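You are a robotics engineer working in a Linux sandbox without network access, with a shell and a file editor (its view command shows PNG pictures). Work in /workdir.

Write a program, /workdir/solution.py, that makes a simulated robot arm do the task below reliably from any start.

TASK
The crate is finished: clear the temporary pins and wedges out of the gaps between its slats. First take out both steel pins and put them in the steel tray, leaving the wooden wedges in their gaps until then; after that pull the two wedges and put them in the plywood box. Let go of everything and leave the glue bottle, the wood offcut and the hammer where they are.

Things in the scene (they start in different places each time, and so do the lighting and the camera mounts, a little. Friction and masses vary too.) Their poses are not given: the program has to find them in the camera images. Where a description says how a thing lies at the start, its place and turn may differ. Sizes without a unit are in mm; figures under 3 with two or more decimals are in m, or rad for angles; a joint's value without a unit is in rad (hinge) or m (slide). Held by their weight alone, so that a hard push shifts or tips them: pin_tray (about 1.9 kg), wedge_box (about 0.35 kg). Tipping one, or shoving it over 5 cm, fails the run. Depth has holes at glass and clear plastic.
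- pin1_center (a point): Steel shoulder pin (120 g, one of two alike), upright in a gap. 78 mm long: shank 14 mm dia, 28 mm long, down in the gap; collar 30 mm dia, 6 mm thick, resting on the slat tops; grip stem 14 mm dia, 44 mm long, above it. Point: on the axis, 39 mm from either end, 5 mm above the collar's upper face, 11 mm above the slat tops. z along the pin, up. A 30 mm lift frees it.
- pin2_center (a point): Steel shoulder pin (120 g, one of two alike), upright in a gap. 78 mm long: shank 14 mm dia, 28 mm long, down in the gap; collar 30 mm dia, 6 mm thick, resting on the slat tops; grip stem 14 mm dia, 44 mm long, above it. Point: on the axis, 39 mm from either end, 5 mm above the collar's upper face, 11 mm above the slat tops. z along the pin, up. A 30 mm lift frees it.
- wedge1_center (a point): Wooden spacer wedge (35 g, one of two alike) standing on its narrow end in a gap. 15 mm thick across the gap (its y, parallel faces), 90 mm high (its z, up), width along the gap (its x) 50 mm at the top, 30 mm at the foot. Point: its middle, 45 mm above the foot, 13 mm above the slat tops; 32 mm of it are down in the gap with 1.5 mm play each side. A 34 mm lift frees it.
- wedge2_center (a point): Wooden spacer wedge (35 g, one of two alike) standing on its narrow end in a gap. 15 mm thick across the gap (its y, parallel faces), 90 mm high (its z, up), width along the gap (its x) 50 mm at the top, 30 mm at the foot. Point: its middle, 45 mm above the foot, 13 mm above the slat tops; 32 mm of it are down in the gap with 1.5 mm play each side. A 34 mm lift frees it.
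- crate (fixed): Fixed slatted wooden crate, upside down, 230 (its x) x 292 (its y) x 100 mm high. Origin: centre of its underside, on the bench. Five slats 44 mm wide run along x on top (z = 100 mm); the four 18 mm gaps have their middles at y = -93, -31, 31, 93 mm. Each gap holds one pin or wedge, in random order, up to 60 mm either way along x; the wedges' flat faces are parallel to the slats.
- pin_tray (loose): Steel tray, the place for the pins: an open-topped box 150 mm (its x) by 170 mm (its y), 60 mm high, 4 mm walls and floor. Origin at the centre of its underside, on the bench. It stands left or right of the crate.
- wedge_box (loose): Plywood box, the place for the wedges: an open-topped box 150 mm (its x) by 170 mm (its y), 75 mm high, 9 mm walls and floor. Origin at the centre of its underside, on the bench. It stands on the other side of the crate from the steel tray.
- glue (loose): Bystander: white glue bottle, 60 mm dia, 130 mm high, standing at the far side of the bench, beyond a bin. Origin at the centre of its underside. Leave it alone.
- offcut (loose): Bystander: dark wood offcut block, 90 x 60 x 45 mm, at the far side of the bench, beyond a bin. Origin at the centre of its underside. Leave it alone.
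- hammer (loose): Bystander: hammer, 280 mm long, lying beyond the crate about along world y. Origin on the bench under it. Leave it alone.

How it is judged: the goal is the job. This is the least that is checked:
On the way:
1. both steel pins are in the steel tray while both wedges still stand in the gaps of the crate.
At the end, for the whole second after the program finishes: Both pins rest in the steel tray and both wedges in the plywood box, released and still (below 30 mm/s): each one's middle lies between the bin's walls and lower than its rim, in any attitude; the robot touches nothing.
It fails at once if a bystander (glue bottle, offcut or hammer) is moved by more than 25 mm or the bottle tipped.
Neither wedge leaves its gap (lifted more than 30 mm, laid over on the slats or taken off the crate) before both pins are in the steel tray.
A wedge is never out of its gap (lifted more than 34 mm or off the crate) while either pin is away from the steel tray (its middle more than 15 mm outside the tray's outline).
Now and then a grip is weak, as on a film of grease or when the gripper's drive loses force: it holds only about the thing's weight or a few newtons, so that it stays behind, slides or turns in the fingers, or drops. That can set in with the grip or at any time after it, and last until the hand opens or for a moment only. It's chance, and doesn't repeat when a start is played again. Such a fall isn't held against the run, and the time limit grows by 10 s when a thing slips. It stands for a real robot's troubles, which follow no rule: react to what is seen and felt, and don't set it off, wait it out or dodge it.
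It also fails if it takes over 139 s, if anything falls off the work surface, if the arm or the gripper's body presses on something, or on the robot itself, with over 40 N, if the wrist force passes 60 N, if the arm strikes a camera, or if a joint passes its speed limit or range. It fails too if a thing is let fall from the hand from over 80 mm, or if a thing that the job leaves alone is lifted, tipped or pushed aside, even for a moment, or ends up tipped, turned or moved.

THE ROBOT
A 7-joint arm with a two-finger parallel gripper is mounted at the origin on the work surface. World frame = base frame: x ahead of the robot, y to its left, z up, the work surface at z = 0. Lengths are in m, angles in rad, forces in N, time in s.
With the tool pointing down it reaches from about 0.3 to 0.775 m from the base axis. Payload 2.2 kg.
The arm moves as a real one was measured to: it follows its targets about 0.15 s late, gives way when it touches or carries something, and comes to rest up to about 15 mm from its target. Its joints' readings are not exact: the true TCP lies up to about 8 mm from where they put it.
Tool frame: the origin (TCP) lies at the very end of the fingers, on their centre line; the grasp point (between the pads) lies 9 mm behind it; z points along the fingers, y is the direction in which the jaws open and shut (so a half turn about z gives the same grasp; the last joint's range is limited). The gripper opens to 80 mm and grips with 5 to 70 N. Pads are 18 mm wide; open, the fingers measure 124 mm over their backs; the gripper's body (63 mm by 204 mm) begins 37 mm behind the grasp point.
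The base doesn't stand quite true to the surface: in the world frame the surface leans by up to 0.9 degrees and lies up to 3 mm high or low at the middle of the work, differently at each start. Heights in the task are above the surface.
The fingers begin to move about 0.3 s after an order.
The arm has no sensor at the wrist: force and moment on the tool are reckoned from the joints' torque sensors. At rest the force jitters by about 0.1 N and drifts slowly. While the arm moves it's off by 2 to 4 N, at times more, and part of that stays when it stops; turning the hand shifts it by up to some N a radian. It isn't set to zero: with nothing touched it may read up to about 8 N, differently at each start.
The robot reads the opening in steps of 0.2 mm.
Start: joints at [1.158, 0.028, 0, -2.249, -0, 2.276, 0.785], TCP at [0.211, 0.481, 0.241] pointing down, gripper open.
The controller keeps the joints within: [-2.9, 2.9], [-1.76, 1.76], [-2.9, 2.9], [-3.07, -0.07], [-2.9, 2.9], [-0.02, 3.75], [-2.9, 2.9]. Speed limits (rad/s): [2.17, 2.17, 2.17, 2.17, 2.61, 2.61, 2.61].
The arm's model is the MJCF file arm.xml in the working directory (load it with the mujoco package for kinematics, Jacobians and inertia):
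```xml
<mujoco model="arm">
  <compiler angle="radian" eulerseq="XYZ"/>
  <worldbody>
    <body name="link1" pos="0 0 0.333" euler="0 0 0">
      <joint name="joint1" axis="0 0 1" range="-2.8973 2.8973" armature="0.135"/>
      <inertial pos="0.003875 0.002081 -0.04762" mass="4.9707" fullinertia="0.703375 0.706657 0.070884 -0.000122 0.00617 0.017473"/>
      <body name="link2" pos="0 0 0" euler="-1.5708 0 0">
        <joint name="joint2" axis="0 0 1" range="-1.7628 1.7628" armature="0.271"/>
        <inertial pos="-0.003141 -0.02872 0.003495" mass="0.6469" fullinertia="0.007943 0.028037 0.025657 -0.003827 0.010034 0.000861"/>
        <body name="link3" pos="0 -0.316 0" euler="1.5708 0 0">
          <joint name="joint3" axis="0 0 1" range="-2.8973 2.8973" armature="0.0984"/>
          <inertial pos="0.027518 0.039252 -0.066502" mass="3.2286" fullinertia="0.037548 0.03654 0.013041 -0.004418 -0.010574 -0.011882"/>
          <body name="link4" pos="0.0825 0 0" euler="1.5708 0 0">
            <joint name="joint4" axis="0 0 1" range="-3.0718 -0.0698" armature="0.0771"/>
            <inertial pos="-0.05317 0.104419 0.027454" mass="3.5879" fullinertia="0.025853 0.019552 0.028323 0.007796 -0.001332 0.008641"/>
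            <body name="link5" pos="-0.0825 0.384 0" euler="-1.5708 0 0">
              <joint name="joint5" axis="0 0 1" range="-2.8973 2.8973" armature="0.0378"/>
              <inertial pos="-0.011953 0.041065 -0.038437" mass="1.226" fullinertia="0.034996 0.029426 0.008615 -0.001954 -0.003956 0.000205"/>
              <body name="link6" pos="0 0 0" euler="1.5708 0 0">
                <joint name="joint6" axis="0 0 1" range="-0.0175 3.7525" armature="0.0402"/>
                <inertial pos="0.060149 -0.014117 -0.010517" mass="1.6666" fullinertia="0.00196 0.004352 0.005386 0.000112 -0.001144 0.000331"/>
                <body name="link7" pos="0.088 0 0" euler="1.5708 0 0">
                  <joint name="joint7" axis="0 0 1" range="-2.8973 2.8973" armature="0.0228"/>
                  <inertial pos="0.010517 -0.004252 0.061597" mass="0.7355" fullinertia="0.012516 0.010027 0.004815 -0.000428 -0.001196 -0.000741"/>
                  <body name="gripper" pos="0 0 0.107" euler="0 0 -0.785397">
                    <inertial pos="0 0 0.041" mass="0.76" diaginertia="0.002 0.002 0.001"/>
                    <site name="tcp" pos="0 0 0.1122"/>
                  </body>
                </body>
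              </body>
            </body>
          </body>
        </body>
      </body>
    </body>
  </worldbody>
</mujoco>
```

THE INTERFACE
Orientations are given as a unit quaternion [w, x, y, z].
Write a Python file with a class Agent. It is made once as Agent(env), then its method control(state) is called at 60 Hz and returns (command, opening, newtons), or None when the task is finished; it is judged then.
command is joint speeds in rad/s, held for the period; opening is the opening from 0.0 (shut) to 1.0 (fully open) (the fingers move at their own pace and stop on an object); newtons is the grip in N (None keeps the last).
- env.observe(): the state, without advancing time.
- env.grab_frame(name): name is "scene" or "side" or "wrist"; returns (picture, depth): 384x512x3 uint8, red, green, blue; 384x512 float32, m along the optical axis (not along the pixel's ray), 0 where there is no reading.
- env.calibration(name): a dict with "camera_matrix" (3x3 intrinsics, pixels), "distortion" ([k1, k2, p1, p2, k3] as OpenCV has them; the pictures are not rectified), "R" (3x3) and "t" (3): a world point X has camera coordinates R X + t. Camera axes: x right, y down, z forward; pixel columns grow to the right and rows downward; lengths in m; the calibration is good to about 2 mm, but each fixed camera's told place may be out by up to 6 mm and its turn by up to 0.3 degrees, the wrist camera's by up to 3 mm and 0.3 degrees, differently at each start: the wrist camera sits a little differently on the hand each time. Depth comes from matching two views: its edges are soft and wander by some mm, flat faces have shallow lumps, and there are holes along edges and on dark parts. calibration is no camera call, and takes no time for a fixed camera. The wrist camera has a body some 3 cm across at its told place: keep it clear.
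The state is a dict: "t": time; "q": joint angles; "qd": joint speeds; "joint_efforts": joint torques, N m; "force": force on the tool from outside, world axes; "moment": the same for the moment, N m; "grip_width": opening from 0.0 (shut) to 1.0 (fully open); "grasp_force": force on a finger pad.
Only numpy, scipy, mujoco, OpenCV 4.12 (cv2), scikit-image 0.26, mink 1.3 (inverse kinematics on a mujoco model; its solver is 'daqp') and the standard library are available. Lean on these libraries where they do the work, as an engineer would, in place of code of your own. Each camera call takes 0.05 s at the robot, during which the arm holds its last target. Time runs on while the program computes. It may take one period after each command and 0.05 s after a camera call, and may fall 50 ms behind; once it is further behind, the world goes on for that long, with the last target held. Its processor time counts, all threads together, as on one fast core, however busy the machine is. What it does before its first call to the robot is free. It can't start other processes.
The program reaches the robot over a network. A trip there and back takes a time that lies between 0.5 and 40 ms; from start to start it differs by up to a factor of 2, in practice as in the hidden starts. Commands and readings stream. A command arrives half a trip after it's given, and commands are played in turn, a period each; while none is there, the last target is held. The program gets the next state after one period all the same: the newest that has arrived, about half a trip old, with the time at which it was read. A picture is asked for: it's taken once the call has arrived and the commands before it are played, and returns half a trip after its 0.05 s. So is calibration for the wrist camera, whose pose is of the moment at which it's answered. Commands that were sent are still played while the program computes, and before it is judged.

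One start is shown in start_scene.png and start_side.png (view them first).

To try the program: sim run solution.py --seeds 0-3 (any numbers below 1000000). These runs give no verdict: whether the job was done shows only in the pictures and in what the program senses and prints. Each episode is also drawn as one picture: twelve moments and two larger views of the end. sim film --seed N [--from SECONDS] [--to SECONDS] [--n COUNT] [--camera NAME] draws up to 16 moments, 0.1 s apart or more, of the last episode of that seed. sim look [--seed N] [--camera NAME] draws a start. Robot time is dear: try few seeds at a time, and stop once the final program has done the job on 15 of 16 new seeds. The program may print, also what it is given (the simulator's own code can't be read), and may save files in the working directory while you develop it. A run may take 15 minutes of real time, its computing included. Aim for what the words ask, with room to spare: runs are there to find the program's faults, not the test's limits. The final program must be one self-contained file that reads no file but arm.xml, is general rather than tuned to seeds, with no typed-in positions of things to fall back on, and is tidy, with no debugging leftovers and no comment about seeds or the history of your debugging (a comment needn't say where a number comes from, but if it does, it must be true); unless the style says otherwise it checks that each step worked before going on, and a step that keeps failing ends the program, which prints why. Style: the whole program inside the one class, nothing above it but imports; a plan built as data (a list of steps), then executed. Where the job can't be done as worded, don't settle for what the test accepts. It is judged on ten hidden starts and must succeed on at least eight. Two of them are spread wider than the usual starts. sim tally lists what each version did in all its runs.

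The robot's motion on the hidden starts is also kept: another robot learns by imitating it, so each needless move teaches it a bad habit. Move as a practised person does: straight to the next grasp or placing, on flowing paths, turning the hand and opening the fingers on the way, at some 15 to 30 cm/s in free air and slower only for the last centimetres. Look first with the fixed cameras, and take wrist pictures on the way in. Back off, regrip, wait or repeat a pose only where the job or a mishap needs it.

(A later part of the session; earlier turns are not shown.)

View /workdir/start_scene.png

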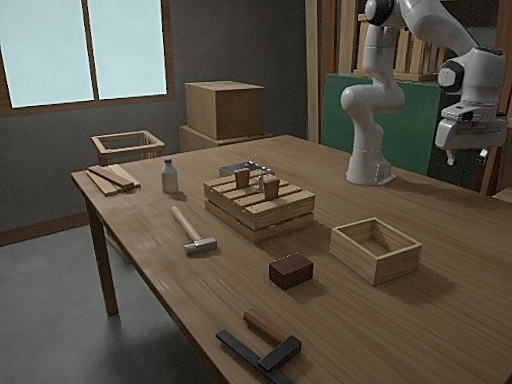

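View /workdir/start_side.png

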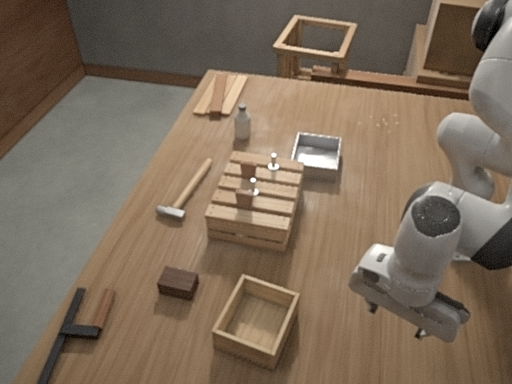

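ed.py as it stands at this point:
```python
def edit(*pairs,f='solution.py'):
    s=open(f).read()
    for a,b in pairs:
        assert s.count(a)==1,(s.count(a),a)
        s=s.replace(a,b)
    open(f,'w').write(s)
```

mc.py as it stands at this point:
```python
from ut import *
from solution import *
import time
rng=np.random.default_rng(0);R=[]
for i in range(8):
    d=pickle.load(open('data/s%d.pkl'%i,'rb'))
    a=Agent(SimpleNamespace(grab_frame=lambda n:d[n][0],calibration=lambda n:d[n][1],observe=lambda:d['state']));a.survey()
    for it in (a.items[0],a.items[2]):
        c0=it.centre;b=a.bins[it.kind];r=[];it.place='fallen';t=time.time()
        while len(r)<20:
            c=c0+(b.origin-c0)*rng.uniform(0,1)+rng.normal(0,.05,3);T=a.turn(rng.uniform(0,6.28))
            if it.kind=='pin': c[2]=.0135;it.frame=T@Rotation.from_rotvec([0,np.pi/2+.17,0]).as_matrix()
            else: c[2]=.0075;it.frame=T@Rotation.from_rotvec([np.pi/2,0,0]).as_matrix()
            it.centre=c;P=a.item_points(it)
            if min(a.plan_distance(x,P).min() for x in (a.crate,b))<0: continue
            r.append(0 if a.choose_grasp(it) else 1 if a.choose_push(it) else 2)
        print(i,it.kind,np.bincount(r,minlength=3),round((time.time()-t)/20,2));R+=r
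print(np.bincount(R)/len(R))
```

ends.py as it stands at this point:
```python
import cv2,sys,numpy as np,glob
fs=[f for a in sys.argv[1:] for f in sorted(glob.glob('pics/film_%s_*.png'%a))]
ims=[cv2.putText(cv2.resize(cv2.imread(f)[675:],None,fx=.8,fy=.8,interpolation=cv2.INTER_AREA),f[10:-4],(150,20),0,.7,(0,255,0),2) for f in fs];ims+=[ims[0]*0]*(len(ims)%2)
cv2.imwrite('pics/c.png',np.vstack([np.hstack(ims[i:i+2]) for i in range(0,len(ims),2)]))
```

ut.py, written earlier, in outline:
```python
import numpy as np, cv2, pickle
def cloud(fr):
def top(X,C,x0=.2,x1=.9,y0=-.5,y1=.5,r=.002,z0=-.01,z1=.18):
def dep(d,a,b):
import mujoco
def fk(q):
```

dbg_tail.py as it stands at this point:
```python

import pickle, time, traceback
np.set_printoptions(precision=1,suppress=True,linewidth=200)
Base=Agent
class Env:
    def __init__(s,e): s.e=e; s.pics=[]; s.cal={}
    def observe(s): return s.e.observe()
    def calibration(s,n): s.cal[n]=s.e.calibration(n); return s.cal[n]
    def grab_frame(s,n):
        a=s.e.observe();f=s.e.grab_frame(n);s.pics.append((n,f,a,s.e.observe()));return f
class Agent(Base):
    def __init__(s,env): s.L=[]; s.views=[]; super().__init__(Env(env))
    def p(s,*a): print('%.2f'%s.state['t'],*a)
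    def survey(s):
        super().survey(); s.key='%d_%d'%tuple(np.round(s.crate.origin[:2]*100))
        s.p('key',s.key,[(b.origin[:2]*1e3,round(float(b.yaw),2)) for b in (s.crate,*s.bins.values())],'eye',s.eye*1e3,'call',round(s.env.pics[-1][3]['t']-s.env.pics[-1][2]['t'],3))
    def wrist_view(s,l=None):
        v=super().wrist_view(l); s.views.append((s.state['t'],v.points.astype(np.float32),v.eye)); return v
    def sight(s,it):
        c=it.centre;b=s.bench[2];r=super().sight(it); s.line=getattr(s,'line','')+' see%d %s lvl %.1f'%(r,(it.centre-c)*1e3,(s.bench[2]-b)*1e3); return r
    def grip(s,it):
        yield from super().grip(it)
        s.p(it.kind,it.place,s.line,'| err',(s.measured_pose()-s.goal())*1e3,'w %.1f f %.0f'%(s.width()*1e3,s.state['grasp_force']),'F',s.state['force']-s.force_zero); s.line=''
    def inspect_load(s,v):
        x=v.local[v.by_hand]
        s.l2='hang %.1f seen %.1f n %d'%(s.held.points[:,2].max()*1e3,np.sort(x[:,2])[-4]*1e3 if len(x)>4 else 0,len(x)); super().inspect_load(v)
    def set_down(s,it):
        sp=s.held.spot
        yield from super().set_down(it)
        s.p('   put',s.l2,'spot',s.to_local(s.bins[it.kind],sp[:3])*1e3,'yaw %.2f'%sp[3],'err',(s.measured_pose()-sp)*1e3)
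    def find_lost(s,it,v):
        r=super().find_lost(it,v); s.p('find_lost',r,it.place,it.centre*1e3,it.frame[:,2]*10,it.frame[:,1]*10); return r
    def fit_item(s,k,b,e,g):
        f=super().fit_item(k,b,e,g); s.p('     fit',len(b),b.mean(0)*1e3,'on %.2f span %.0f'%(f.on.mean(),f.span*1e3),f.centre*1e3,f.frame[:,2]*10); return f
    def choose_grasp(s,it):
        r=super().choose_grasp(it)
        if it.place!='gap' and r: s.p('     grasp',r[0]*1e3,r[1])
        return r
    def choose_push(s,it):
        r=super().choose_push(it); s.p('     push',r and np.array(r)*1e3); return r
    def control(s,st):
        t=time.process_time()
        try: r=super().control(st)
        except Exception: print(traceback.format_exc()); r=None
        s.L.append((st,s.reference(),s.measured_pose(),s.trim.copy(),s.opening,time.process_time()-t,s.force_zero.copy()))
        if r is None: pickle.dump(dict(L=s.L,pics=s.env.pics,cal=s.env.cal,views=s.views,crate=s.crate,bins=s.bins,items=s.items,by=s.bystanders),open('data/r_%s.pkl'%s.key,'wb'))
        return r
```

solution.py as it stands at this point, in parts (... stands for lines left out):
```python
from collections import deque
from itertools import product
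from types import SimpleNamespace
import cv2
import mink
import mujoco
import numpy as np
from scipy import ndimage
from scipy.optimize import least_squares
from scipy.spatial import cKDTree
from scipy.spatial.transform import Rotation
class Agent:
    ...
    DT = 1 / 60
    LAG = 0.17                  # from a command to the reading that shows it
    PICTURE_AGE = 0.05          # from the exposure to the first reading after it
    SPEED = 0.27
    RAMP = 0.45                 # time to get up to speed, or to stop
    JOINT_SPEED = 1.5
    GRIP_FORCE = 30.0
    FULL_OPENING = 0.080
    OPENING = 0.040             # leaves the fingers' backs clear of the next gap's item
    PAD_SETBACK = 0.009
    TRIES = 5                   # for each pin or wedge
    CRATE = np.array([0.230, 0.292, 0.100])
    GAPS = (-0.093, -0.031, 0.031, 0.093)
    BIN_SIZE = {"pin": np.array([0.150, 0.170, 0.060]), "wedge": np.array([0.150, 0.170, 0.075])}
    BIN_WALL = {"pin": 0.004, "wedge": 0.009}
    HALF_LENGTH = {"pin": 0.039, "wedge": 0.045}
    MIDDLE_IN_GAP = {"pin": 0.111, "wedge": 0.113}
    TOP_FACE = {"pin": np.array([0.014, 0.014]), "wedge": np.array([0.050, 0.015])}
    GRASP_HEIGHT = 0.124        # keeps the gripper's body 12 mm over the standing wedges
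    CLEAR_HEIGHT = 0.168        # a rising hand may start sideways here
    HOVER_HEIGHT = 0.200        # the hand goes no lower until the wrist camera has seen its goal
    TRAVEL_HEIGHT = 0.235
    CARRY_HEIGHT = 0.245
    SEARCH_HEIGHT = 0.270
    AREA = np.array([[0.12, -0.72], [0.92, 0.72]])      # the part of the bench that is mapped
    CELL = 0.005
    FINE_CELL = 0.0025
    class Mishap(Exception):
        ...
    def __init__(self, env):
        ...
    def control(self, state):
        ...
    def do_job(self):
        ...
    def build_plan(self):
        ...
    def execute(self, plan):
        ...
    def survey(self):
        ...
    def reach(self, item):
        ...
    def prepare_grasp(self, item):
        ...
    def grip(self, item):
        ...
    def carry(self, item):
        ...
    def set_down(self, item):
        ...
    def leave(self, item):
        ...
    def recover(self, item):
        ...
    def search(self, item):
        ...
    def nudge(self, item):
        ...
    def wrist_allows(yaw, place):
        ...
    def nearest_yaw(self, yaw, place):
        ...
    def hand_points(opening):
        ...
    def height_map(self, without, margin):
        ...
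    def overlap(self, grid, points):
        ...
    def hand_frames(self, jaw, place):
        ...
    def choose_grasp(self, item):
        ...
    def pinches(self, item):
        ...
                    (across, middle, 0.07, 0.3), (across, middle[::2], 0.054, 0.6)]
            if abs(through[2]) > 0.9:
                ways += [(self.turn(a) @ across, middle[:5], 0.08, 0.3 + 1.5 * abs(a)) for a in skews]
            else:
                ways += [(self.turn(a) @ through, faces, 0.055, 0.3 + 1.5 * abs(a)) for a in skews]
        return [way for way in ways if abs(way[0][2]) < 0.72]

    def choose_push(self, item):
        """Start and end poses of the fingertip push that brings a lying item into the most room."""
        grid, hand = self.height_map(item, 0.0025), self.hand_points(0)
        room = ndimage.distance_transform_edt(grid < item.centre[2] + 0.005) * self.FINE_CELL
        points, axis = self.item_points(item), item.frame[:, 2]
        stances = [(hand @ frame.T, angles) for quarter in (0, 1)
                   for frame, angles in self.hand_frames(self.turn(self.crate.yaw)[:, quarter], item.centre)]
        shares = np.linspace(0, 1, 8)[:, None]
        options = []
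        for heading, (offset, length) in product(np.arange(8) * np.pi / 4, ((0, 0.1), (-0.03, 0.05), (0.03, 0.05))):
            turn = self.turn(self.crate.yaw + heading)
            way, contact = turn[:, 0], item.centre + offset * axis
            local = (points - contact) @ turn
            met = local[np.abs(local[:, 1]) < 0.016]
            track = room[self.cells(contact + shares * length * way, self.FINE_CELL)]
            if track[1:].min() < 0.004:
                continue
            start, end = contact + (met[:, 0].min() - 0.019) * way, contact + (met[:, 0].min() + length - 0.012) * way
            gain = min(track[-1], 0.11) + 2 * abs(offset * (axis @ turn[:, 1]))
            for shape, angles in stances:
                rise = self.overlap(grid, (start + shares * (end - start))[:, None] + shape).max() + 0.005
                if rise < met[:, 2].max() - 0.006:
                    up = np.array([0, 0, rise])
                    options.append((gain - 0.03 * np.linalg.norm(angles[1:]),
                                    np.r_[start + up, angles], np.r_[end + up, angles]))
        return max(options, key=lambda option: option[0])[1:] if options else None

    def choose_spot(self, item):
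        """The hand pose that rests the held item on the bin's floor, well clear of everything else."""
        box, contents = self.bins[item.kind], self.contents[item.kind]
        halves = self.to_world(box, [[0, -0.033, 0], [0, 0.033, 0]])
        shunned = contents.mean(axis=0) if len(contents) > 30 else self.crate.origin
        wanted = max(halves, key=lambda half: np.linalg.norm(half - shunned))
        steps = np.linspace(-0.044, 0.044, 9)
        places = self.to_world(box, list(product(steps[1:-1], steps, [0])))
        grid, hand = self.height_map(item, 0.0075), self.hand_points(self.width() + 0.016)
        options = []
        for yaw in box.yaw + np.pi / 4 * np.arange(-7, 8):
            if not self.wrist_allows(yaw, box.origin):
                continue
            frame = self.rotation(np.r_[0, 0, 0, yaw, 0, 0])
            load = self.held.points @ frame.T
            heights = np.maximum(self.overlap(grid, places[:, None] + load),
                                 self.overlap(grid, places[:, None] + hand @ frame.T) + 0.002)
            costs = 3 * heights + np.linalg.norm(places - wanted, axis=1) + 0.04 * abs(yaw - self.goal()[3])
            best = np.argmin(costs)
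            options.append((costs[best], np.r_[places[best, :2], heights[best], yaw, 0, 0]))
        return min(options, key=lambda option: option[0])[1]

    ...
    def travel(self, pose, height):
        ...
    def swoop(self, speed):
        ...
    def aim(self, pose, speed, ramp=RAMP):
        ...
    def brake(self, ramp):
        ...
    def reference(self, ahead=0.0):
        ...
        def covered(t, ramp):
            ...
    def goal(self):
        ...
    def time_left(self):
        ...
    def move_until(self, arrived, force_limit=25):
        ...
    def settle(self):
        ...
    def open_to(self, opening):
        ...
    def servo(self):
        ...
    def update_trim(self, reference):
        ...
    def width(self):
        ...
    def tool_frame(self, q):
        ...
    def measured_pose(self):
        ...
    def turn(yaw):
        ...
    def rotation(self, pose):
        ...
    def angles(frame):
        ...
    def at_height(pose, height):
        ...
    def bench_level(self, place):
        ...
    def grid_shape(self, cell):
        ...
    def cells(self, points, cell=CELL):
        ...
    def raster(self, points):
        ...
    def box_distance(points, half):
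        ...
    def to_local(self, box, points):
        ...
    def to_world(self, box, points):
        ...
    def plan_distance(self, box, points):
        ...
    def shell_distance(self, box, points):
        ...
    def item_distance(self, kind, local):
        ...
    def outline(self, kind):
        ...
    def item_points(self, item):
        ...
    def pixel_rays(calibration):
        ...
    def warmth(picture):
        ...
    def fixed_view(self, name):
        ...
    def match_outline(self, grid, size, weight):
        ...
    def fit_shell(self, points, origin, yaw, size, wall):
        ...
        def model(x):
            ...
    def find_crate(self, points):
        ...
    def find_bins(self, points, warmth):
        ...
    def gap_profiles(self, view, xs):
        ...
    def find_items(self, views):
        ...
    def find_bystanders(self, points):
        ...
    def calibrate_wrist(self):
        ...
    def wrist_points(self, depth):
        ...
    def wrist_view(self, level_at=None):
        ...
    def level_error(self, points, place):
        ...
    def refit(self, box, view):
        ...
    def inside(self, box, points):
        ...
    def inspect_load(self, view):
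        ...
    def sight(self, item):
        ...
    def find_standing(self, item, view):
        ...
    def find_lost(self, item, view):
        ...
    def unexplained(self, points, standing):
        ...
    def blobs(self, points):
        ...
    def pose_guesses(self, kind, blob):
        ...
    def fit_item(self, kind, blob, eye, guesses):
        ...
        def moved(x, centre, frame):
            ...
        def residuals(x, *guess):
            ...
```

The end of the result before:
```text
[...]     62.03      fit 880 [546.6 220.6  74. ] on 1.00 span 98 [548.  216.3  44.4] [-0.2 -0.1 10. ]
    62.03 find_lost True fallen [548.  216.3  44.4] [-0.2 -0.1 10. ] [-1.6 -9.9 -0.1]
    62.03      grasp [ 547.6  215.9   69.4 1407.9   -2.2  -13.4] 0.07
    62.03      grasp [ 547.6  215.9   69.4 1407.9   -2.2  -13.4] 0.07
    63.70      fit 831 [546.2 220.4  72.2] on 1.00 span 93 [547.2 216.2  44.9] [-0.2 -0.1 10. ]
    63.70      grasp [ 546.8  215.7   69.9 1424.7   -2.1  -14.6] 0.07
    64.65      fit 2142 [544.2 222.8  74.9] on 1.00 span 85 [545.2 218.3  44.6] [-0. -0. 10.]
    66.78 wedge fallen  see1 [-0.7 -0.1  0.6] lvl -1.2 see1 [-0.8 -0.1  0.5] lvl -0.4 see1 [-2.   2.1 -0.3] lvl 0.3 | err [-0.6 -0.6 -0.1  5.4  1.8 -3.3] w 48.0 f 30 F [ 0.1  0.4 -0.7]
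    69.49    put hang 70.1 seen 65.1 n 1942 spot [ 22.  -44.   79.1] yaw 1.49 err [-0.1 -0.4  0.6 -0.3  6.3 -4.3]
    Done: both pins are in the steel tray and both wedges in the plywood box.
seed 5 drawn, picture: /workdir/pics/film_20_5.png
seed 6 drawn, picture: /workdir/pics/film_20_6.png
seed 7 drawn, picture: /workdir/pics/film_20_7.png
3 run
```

```bash
cd /workdir; python - <<'E'
from ed import edit
s=open('solution.py').read()
a=s.index('    def choose_push');b=s.index('    def choose_spot')
s=s[:a]+'''    def choose_push(self, item):
        """Start and end poses of the fingertip push that brings a fallen item into the most room."""
        tight, roomy, hand = self.height_map(item, 0.0025), self.height_map(item, 0.0075), self.hand_points(0)
        room = ndimage.distance_transform_edt(tight < item.centre[2] + 0.005) * self.FINE_CELL
        points, axis = self.item_points(item), item.frame[:, 2]
        turns = [self.turn(self.crate.yaw + k * np.pi / 8) for k in range(16)]
        frames, angles = zip(*(stance for turn in turns[:8] for stance in self.hand_frames(turn[:, 0], item.centre)))
        shapes, leans = np.array([hand @ frame.T for frame in frames]), np.hypot(*np.array(angles).T[1:])
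        shares = np.linspace(0, 1, 7)[:, None]
        options = []
        for turn, (offset, length) in product(turns, ((0, 0.1), *product((-0.032, 0.032), (0.03, 0.06)))):
            way, contact = turn[:, 0], item.centre + offset * axis
            track = room[self.cells(contact + shares * length * way, self.FINE_CELL)]
            if track[1:].min() < 0.004:
                continue
            local = (points - contact) @ turn
            met = local[np.abs(local[:, 1]) < 0.016]
            path = contact + (met[:, 0].min() - 0.019 + shares * (length + 0.007)) * way
            swept = path[:, None, None] + shapes
            rises = self.overlap(tight, swept).max(axis=0) + 0.005
            gain = min(track[-1], 0.11) + abs(offset * (axis @ turn[:, 1]))     # turning it helps too
            for i in np.flatnonzero(rises < met[:, 2].max() - 0.006):
                cramped = self.overlap(roomy, swept[:, i]).max() > rises[i]
                ends = [np.r_[end + [0, 0, rises[i]], angles[i]] for end in path[[0, -1]]]
                options.append((gain - 0.02 * leans[i] - 0.03 * cramped, ends))
        return max(options, key=lambda option: option[0])[1] if options else None

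'''+s[b:]
open('solution.py','w').write(s)
edit(("pics=s.env.pics,","pics=[(n,(f[0],None),a,b) for n,f,a,b in s.env.pics[:36]],"),("views=s.views,","views=s.views[:34],"),f='dbg_tail.py')
E
OMP_NUM_THREADS=1 python mc.py | tail -9; python ends.py 20
```

View /workdir/pics/c.png

```text
4 pin [12  8  0] 0.06
4 wedge [ 4 16  0] 0.09
5 pin [18  2  0] 0.03
5 wedge [12  8  0] 0.05
6 pin [5 7 8] 0.07
6 wedge [ 4 15  1] 0.09
7 pin [18  2  0] 0.03
7 wedge [ 0  8 12] 0.11
[0.453 0.366 0.181]
```

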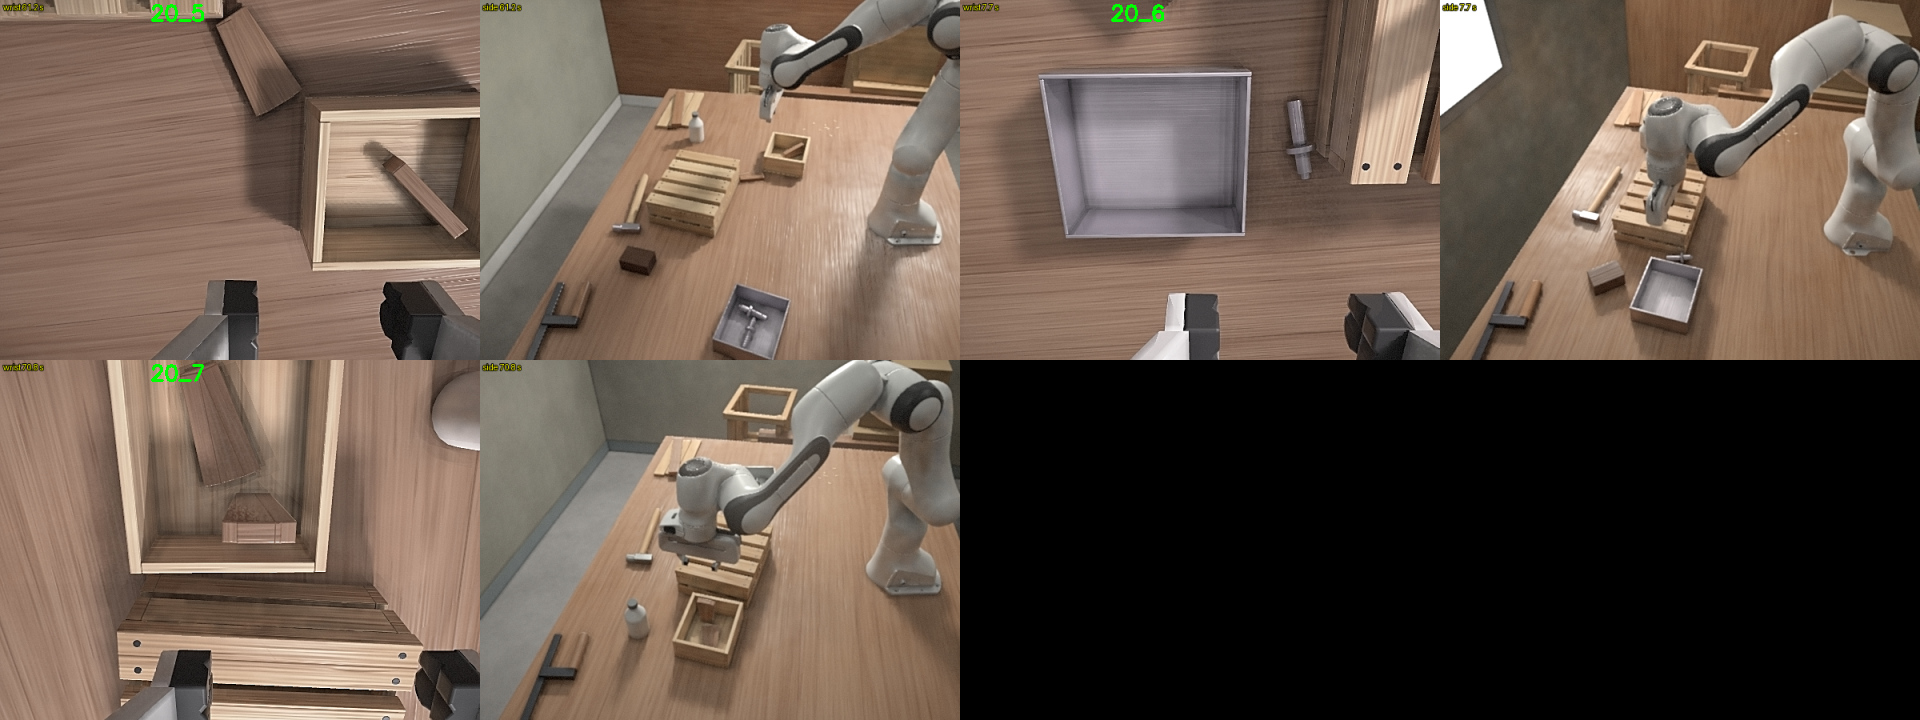

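```bash
cd /workdir; rm data/r_*; cat solution.py dbg_tail.py > dbg.py; sim run dbg.py --seeds 10-15 > log; cut -c1-170 log; python - <<'E'
from ut import *
import glob
o=[]
for f in sorted(glob.glob('data/r_*')):
    L=pickle.load(open(f,'rb'))['L'];t=np.array([l[0]['t'] for l in L])
    o.append(plot(t,[[l[0]['grip_width']*80,l[0]['grasp_force'],l[2][2]*200] for l in L],f,H=170))
cv2.imwrite('pics/d.png',np.vstack(o))
E
```

View /workdir/pics/d.png

```text
seed 10: ran (33.03 s, 0.33 s of it while the program computed)
  peaks (forces smoothed over 0.04 s; joint_speed as a share of its limit): {'wrist_N': 3.4, 'joint_speed': 0.31}
  printed:
    0.00 key 64_9 [(array([638.1,  90.9]), -0.19), (array([ 519.6, -311.6]), 0.09), (array([554.6, 414.8]), -0.06)] eye [ 79.  -21.7 -92.3] call 0.05
    4.56 pin gap  see1 [11.9 -9.8  0. ] lvl 6.5 see1 [ 0.4 -1.4  0. ] lvl -0.1 | err [ 1.8  0.6 -1.3 -2.8  4.9 -6. ] w 13.1 f 30 F [-0.1 -0.8 -1.3]
    8.43    put hang 50.8 seen 40.6 n 792 spot [  0.  -33.   54.8] yaw 0.11 err [-2.6 -0.   1.3  1.  -3.4 -6.9]
    12.42 pin gap  see1 [  9.8 -13.4   0. ] lvl -1.3 see1 [0.7 2.7 0. ] lvl 0.4 | err [ 0.2 -0.   0.8 -6.6 -2.2 -8.6] w 13.1 f 30 F [ 0.6 -1.5  0.3]
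    15.85    put hang 52.9 seen 42.6 n 827 spot [-0.  33.  56.9] yaw 0.14 err [-2.3  0.7  1.4  1.1 -3.1 -9. ]
    20.07 wedge gap  see1 [  5.6 -11.5   0. ] lvl -1.2 see1 [0.5 1.3 0. ] lvl 0.4 | err [ 0.8 -0.6 -1.6 -0.2 -5.3 -6.4] w 14.9 f 30 F [-0.2  0.  -0.3]
    23.73    put hang 54.5 seen 47.2 n 417 spot [-0.  33.  63.5] yaw -0.08 err [-2.5 -1.7  0.7 -1.4  1.5 -5.3]
    27.26 wedge gap  see1 [ 9.6 -9.   0. ] lvl 0.0 see1 [-0.4 -0.4  0. ] lvl -0.3 | err [-0.   0.4 -0.   3.9  7.3 -6.6] w 14.9 f 30 F [ 0.2 -0.2 -0.1]
    30.35    put hang 56.1 seen 49.6 n 403 spot [  0.  -33.   65.1] yaw -0.07 err [-3.5 -1.1  0.5 -9.4  3.9 -6.4]
    Done: both pins are in the steel tray and both wedges in the plywood box.
seed 11: ran (33.01 s, 0.38 s of it while the program computed)
  peaks (forces smoothed over 0.04 s; joint_speed as a share of its limit): {'wrist_N': 6.67, 'joint_speed': 0.33}
  printed:
    0.00 key 52_4 [(array([519.9,  43.3]), -0.27), (array([379.9, 419.7]), -0.14), (array([ 470.8, -233.4]), -0.02)] eye [ 79.9 -24.3 -92.3] call 0.05
    4.49 pin gap  see1 [ 0.6 -0.7  0. ] lvl 0.6 see1 [-0.2 -0.6  0. ] lvl -0.9 | err [ 0.7  0.2 -1.2 -6.2 -0.4 -7.4] w 13.1 f 30 F [ 0.2 -0.  -1.8]
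    8.62    put hang 50.9 seen 41.4 n 857 spot [-0.  33.  54.9] yaw -0.15 err [-2.7 -1.5  1.4 -0.2  6.1 -7.3]
    12.60 pin gap  see1 [ 2.3 -0.6  0. ] lvl 1.6 see1 [ 0.3 -0.4  0. ] lvl -0.9 | err [ 0.5  0.1 -0.3  5.8  3.2 -7.9] w 13.1 f 30 F [-0.2 -0.1 -1.9]
    16.10    put hang 51.8 seen 42.3 n 851 spot [ -0.  -33.   55.8] yaw -0.15 err [-3.1 -2.2  1.4  0.5  6.8 -8.1]
    19.81 wedge gap  see1 [ 2.2 -1.3  0. ] lvl 2.6 see1 [ 0.6 -0.4  0. ] lvl -0.5 | err [ 0.1  0.1 -1.6  3.3  3.1 -5.8] w 14.9 f 30 F [ 0.  -1.1 -0.5]
    23.59    put hang 54.5 seen 48.7 n 451 spot [  0.  -33.   63.5] yaw -0.06 err [-2.7  0.1  1.6 -0.8 -3.2 -8. ]
    27.22 wedge gap  see1 [-2.  -2.9  0. ] lvl -0.3 see1 [0.6 2.2 0. ] lvl 1.2 | err [ 0.4 -0.1  0.1  1.2 -1.1 -8.9] w 14.9 f 30 F [ 0.3 -0.1 -0.5]
    30.27    put hang 56.2 seen 52.8 n 436 spot [-0.  33.  65.2] yaw 0.00 err [-4.1 -0.9  2.5  0.2 -2.5 -9. ]
    Done: both pins are in the steel tray and both wedges in the plywood box.
seed 12: ran (32.06 s, 0.42 s of it while the program computed)
  peaks (forces smoothed over 0.04 s; joint_speed as a share of its limit): {'wrist_N': 4.78, 'joint_speed': 0.39}
  printed:
    0.00 key 47_16 [(array([468.3, 155.6]), -0.18), (array([ 498.8, -273.8]), -0.16), (array([553.2, 423.1]), 0.01)] eye [ 76.1 -23.1 -92.2] call 0.05
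    3.92 pin gap  see1 [ 4.6 -4.9  0. ] lvl 7.4 see1 [ 0.3 -1.6  0. ] lvl -1.2 | err [ 0.2  0.3 -1.7 -2.2  3.5 -4.5] w 13.1 f 30 F [ 0.4  0.2 -2.2]
    8.03    put hang 50.3 seen 40.1 n 892 spot [ -0.  -33.   54.3] yaw -0.16 err [-2.8  0.2  0.5  2.8 -3.7 -9.2]
    12.07 pin gap  see1 [ 3.8 -8.2  0. ] lvl -1.0 see1 [-0.5  2.   0. ] lvl 0.9 | err [-0.1  0.2 -0.6  0.1  1.2 -5.1] w 13.1 f 30 F [ 0.4 -0.4 -2. ]
    15.60    put hang 51.5 seen 42.4 n 892 spot [-0.  33.  55.5] yaw -0.15 err [ -2.9   0.    0.7   1.6  -2.8 -10.5]
    19.55 wedge gap  see1 [ 3.4 -8.4  0. ] lvl -1.6 see1 [0.7 1.7 0. ] lvl 0.9 | err [ 0.5 -0.1 -0.2  0.3  0.1 -8.8] w 14.9 f 30 F [-0.8  0.2 -0.9]
    23.12    put hang 55.9 seen 49.3 n 434 spot [ 0.  33.  64.9] yaw 0.01 err [-1.6 -0.1  0.4 -3.7  3.7 -5.2]
    26.44 wedge gap  see1 [ 5.2 -6.   0. ] lvl -0.4 see1 [-1.2 -0.4  0. ] lvl -0.8 | err [ 0.2  0.2  0.3  1.5  6.2 -7.8] w 14.9 f 30 F [ 0.1 -0.7 -0.7]
    29.30    put hang 56.5 seen 49.5 n 456 spot [ 22.  -33.   65.5] yaw 0.01 err [-1.4  0.9  1.9  3.   4.4 -5.3]
    Done: both pins are in the steel tray and both wedges in the plywood box.
seed 13: ran (33.32 s, 0.35 s of it while the program computed)
  peaks (forces smoothed over 0.04 s; joint_speed as a share of its limit): {'wrist_N': 2.65, 'joint_speed': 0.42}
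  printed:
    0.00 key 53_-2 [(array([531. , -20.6]), -0.13), (array([ 554.7, -418.4]), -0.16), (array([402.7, 249.9]), 0.08)] eye [ 77.2 -24.6 -92.3] call 0.058
    4.51 pin gap  see1 [10.8 -4.6  0. ] lvl 6.7 see1 [ 1.  -0.9  0. ] lvl -0.6 | err [ 1.7  0.2 -1.6 -1.9  1.2 -4.8] w 13.1 f 30 F [ 0.1  0.  -0.9]
    8.51    put hang 50.5 seen 41.1 n 833 spot [  0.  -33.   54.5] yaw -0.20 err [-2.4 -0.2 -0.2 -0.6 -1.9 -7.6]
    12.68 pin gap  see1 [ 9.7 -7.8  0. ] lvl -2.3 see1 [0.4 3.  0. ] lvl 0.2 | err [ 0.   0.2 -0.6 -5.3 -1.9 -5.4] w 13.1 f 30 F [ 0.4 -0.7 -1.5]
    16.28    put hang 51.4 seen 42.3 n 860 spot [ 0.  33.  55.4] yaw -0.20 err [-2.5 -0.4 -0.2  2.5 -3.5 -7.2]
    19.95 wedge gap  see1 [ 8.8 -7.9  0. ] lvl -2.6 see1 [0.6 2.3 0. ] lvl 0.2 | err [ 0.1 -0.5 -0.3 -3.1 -5.7 -5.4] w 14.9 f 30 F [-0.3 -0.1  0.1]
    23.77    put hang 55.8 seen 47.5 n 400 spot [ 0.  33.  64.8] yaw 0.13 err [-2.5 -0.9  0.5  3.6  3.8 -6.7]
    27.41 wedge gap  see1 [ 1.4 -4.1  0. ] lvl 0.7 see1 [ 1.2 -0.7  0. ] lvl -1.7 | err [ 0.3  0.1 -1.7  3.   2.9 -6.3] w 14.9 f 30 F [ 0.3  0.  -0.3]
    30.62    put hang 54.4 seen 47.1 n 413 spot [ -0.  -33.   63.4] yaw 0.13 err [-1.9 -0.9  1.1 -0.1  2.4 -3.8]
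    Done: both pins are in the steel tray and both wedges in the plywood box.
seed 14: ran (33.07 s, 0.38 s of it while the program computed)
  peaks (forces smoothed over 0.04 s; joint_speed as a share of its limit): {'wrist_N': 2.8, 'joint_speed': 0.39}
  printed:
    0.00 key 65_-4 [(array([647.4, -35.3]), 0.2), (array([425.1, 249.6]), 0.09), (array([ 543.8, -417.4]), -0.26)] eye [ 78.5 -24.2 -92.3] call 0.058
    4.37 pin gap  see1 [1.  0.8 0. ] lvl 9.5 see1 [ 0.1 -0.9  0. ] lvl -0.9 | err [ 1.7  0.3 -1.5  2.8  2.7 -5.5] w 13.1 f 30 F [ 0.6 -0.6 -1.4]
    7.73    put hang 50.5 seen 40.4 n 834 spot [-0.  33.  54.5] yaw 0.08 err [-2.  -0.7  1.2 -1.7  4.6 -7.4]
    11.72 pin gap  see1 [ 1.8 -0.3  0. ] lvl 2.7 see1 [-0.  -0.7  0. ] lvl -2.0 | err [ 1.8 -0.  -0.9  5.8  2.3 -8.2] w 13.1 f 30 F [ 0.4 -0.3 -1.6]
    15.26    put hang 51.1 seen 40.1 n 828 spot [ -0.  -33.   55.1] yaw 0.08 err [-1.9 -0.5  0.6 -6.7  3.9 -4.5]
    19.18 wedge gap  see1 [-1.2 -1.4  0. ] lvl 3.3 see1 [1.3 0.2 0. ] lvl -0.9 | err [ 1.3 -0.3 -1.3  6.8  1.6 -7.3] w 14.9 f 30 F [ 0.2 -0.4 -0.4]
    22.99    put hang 54.8 seen 48.1 n 426 spot [  0.  -33.   63.8] yaw 0.59 err [-2.5  2.2  1.   1.6 -4.3 -2.7]
    26.93 wedge gap  see1 [-2.5 -3.6  0. ] lvl -1.1 see1 [0.3 1.9 0. ] lvl 0.6 | err [-0.1 -0.3 -1.2 -0.4 -3.8 -4.6] w 14.9 f 30 F [-1.7 -0.3 -0.8]
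    30.33    put hang 54.9 seen 47.3 n 431 spot [ 0.  33.  63.9] yaw 0.60 err [ -2.8   1.9   1.9   0.1   0.  -10.3]
    Done: both pins are in the steel tray and both wedges in the plywood box.
seed 15: ran (36.35 s, 0.35 s of it while the program computed)
  peaks (forces smoothed over 0.04 s; joint_speed as a share of its limit): {'wrist_N': 3.27, 'joint_speed': 0.34}
  printed:
    0.00 key 64_4 [(array([641.5,  43.5]), -0.27), (array([548.9, 460.3]), -0.06), (array([ 386.5, -390.3]), 0.11)] eye [ 76.8 -20.9 -92.3] call 0.05
    4.91 pin gap  see1 [ 9.4 -2.9  0. ] lvl 11.1 see1 [ 0.9 -0.3  0. ] lvl 0.1 | err [ 2.5  0.1 -1.  -2.6  3.4 -6.9] w 13.1 f 30 F [ 1.   0.1 -1.8]
    9.33    put hang 51.1 seen 40.8 n 842 spot [-0.  33.  55.1] yaw -0.07 err [ -1.   -1.6   0.1  -1.6  -1.4 -10.4]
    13.37 pin gap  see1 [11.  -2.4  0. ] lvl 0.6 see1 [-0.5 -0.8  0. ] lvl 0.0 | err [ -0.1   0.6   1.7  -0.4   6.7 -10.1] w 13.1 f 30 F [-0.6 -0.7 -0.3]
    16.90    put hang 53.7 seen 43.9 n 881 spot [  0.  -33.   57.7] yaw -0.07 err [-2.5 -2.9  1.5 -0.1  1.9 -9.9]
    20.91 wedge gap  see1 [11.3 -3.1  0. ] lvl 0.3 see1 [ 0.5 -0.3  0. ] lvl 0.1 | err [  0.    0.5   1.8  -0.4   6.2 -10.8] w 14.9 f 30 F [-1.3 -0.8  0.8]
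    25.31    put hang 58.0 seen 51.2 n 407 spot [  0. -33.  67.] yaw 0.13 err [-2.4  0.7  1.4  3.4 -5.7 -2.1]
    29.70 wedge gap  see1 [ 8.4 -5.4  0. ] lvl 0.2 see1 [1.5 1.3 0. ] lvl 0.2 | err [ 1.5  0.1 -1.7 -1.4 -0.8 -4.2] w 14.9 f 30 F [-0.3 -0.5 -0.2]
    33.65    put hang 54.4 seen 47.0 n 412 spot [-0.  33.  63.4] yaw -0.65 err [-2.4  0.6  1.5  0.6 -5.3 -6.9]
    Done: both pins are in the steel tray and both wedges in the plywood box.
seed 10 drawn, picture: /workdir/pics/film_26_10.png
seed 11 drawn, picture: /workdir/pics/film_26_11.png
seed 12 drawn, picture: /workdir/pics/film_26_12.png
seed 13 drawn, picture: /workdir/pics/film_26_13.png
seed 14 drawn, picture: /workdir/pics/film_26_14.png
seed 15 drawn, picture: /workdir/pics/film_26_15.png
6 run
```

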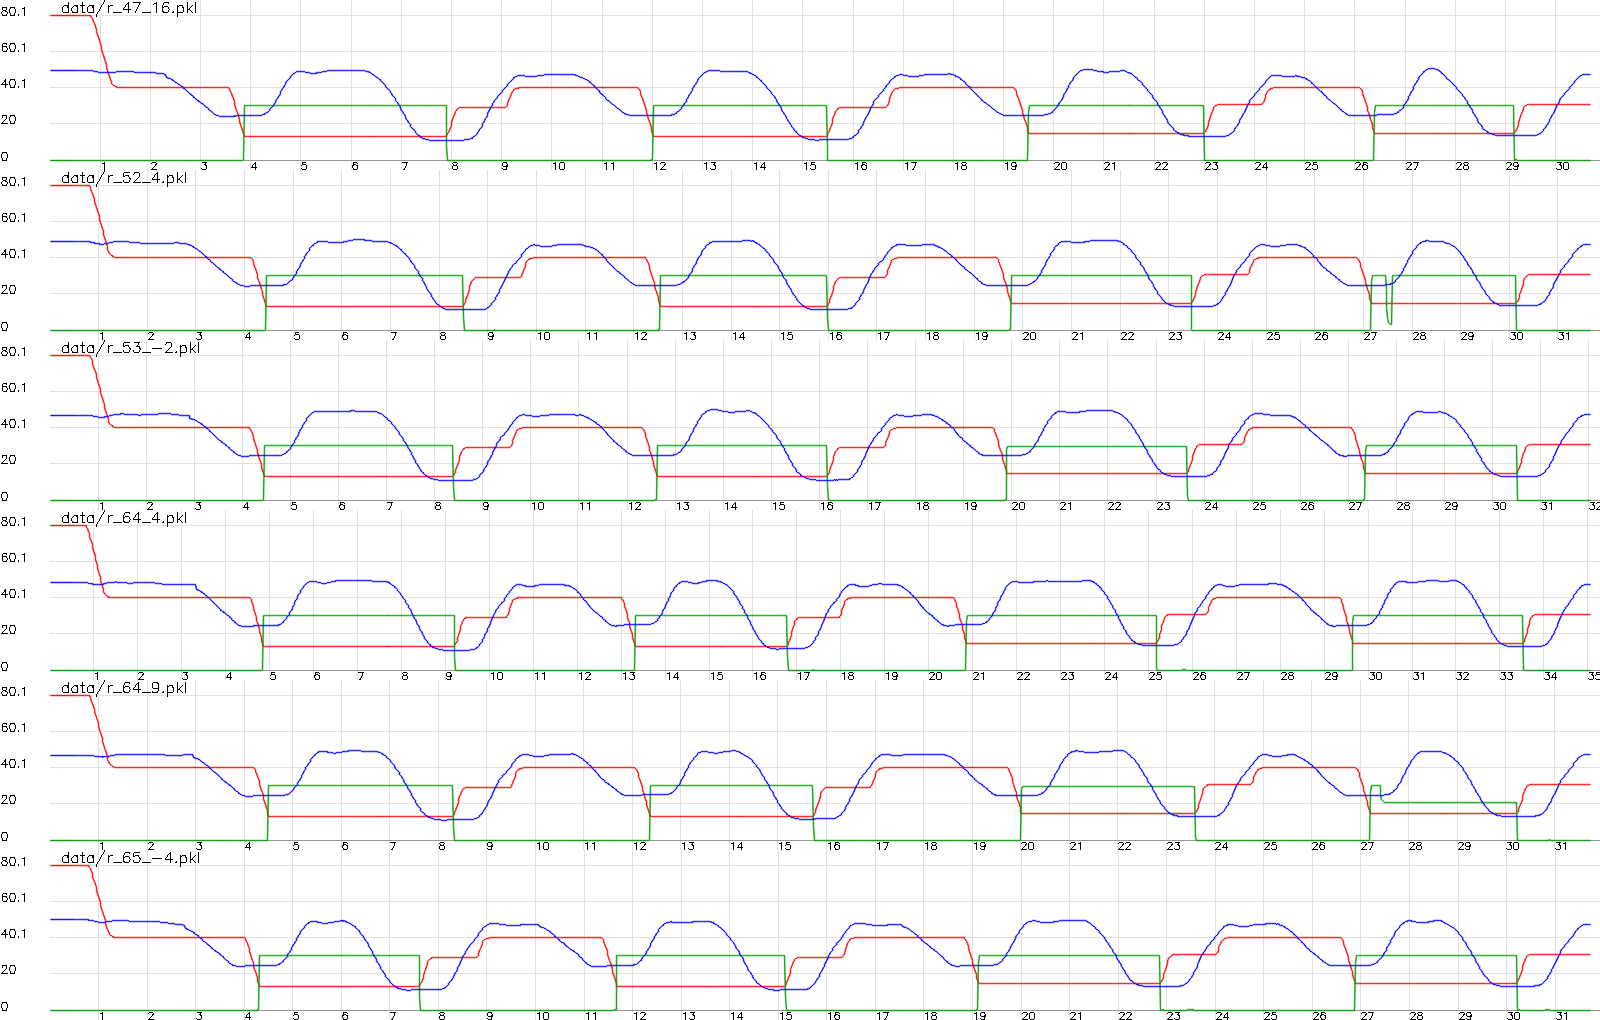

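```bash
cd /workdir; cat > t3.py <<'E'
from ut import *
from solution import *
s0=pickle.load(open('data/s0.pkl','rb'))['state']
for k,ys in (('65_-4',(-.033,.033)),('64_4',(.033,)),('47_16',(-.033,))):
    d=pickle.load(open('data/r_%s.pkl'%k,'rb'));a=Agent(SimpleNamespace(observe=lambda:s0))
    a.crate,a.bins,a.items,a.bystanders=d['crate'],d['bins'],d['items'],d['by'];b=a.bins['wedge']
    c=[a.inside(b,d['views'][i][1].astype(float)) for i in (-5,-2)];print(k,[x[:,2].max() if len(x) else 0 for x in c])
    a.contents={'w':np.vstack(c) if k!='65_-4' else np.empty((0,3))}
    g=a.height_map(None,.0075);h=a.hand_points(.031)
    for y in ys:
        P=h@a.rotation(np.r_[0,0,0,b.yaw,0,0]).T+a.to_world(b,[0,y,.064]);o=g[a.cells(P,a.FINE_CELL)]-P[:,2];i=o.argmax();print('  ',o[i],h[i],P[i])
# kinematic check
for goal,bn in (((.775,0),(.35,.5)),((.74,-.26),(.3,-.25)),((.8,.05),(.6,-.52)),((.31,0),(.28,.25)),((.76,.2),(.62,.5))):
    st=dict(s0);a=Agent(SimpleNamespace(observe=lambda:st));Q=[st['q']]*10;V=[];E=[];low=1
    def job():
        for g,z,yaw in ((goal,.124,.5),(bn,.055,-.4),(goal,.124,.5)):
            p=np.r_[g,z,a.nearest_yaw(yaw,g),0,0]
            yield from a.travel(p,.245);yield from a.swoop(.15);a.aim(p,.2);yield from a.settle();print('   ',(a.measured_pose()-p)*1e3)
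    a.job=job()
    while (r:=a.control(st)) is not None:
        Q.append(Q[-1]+r[0]/60);V.append(r[0]);st=dict(st,q=Q[-10],t=st['t']+1/60);E.append(np.linalg.norm(fk(Q[-1])[0]-a.reference()[:3]))
    print(goal,st['t'],abs(np.array(V)).max(0),'acc',abs(np.diff(V,axis=0)).max()*60,'err',max(E),np.min(Q,0),np.max(Q,0))
E
python t3.py
```

```text
65_-4 [np.float64(0.09811221063137054), np.float64(0.09566321492195129)]
   -0.013999997019767757 [-0.009  0.04  -0.025] [ 0.521 -0.491  0.089]
   -0.013999997019767757 [-0.009 -0.04  -0.025] [ 0.548 -0.348  0.089]
64_4 [np.float64(0.0986006110906601), np.float64(0.09811056032776833)]
   -0.007399388909339916 [-0.034  0.071 -0.042] [ 0.363 -0.445  0.106]
47_16 [np.float64(0.09966209799051284), np.float64(0.09475407272577285)]
   0.03566209530830383 [-0.009 -0.021  0.   ] [0.551 0.405 0.064]
    [-0.006  0.006  0.047 -0.005 -0.001 -0.043]
    [ 0.003 -0.002  0.044 -0.004  0.018 -0.011]
    [-0.005  0.007  0.047  0.001 -0.001 -0.045]
(0.775, 0) 12.97496666666689 [0.511 0.847 0.06  1.32  0.019 0.488 0.831] acc 6.666553196515588 err 8.500212051559881e-05 [ 0.    -0.033 -0.039 -2.325 -0.007  1.876  0.278] [ 1.158  0.97   0.022 -1.012  0.014  2.564  2.149]
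    [-0.004  0.007  0.048 -0.006 -0.018 -0.05 ]
    [ 0.006 -0.001  0.045 -0.003 -0.025 -0.036]
    [-0.008 -0.     0.05   0.001 -0.017 -0.049]
(0.74, -0.26) 12.074966666666846 [0.577 1.083 0.058 1.571 0.023 0.737 0.421] acc 9.340251290960332 err 0.00010453945362475619 [-0.694 -0.322 -0.05  -2.759 -0.013  1.834 -0.058] [ 1.158  1.022  0.019 -0.905  0.014  2.915  0.785]
    [-0.002  0.006  0.051 -0.006  0.005 -0.092]
    [ 0.002  0.003  0.045 -0.003  0.012  0.015]
    [ 0.004 -0.008  0.048  0.003  0.003 -0.036]
(0.8, 0.05) 12.658300000000208 [0.496 0.984 0.06  1.573 0.022 0.633 0.283] acc 58.545029745447245 err 0.000598254395390705 [-0.714 -0.005 -0.037 -2.291 -0.015  1.674  0.338] [ 1.158  1.207  0.02  -0.58   0.015  2.284  0.785]
    [ 2.016  0.007  0.149  0.007 -0.497 13.058]
    [-0.006 -0.002  0.044 -0.004  0.026 -0.041]
    [ 1.966  0.008  0.149  0.009 -0.645 12.951]
(0.31, 0) 9.441633333333382 [1.41  0.836 1.8   0.68  1.714 0.887 1.552] acc 24.867830773736816 err 0.002073375693502414 [ 0.033 -0.704 -0.796 -2.992 -0.644  2.212  0.306] [ 1.158  0.148  0.036 -2.249  0.02   2.936  1.917]
    [-0.007  0.004  0.047 -0.004  0.013 -0.054]
    [ 0.003 -0.003  0.045 -0.003 -0.019  0.023]
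    [-0.003  0.008  0.046 -0.002  0.014 -0.054]
(0.76, 0.2) 10.108300000000082 [0.468 0.917 0.059 1.458 0.02  0.553 1.082] acc 8.22094398163877 err 0.0001008026362248214 [ 0.254  0.028 -0.032 -2.252 -0.008  1.716  0.521] [ 1.158  1.23   0.01  -0.672  0.015  2.277  1.864]
```

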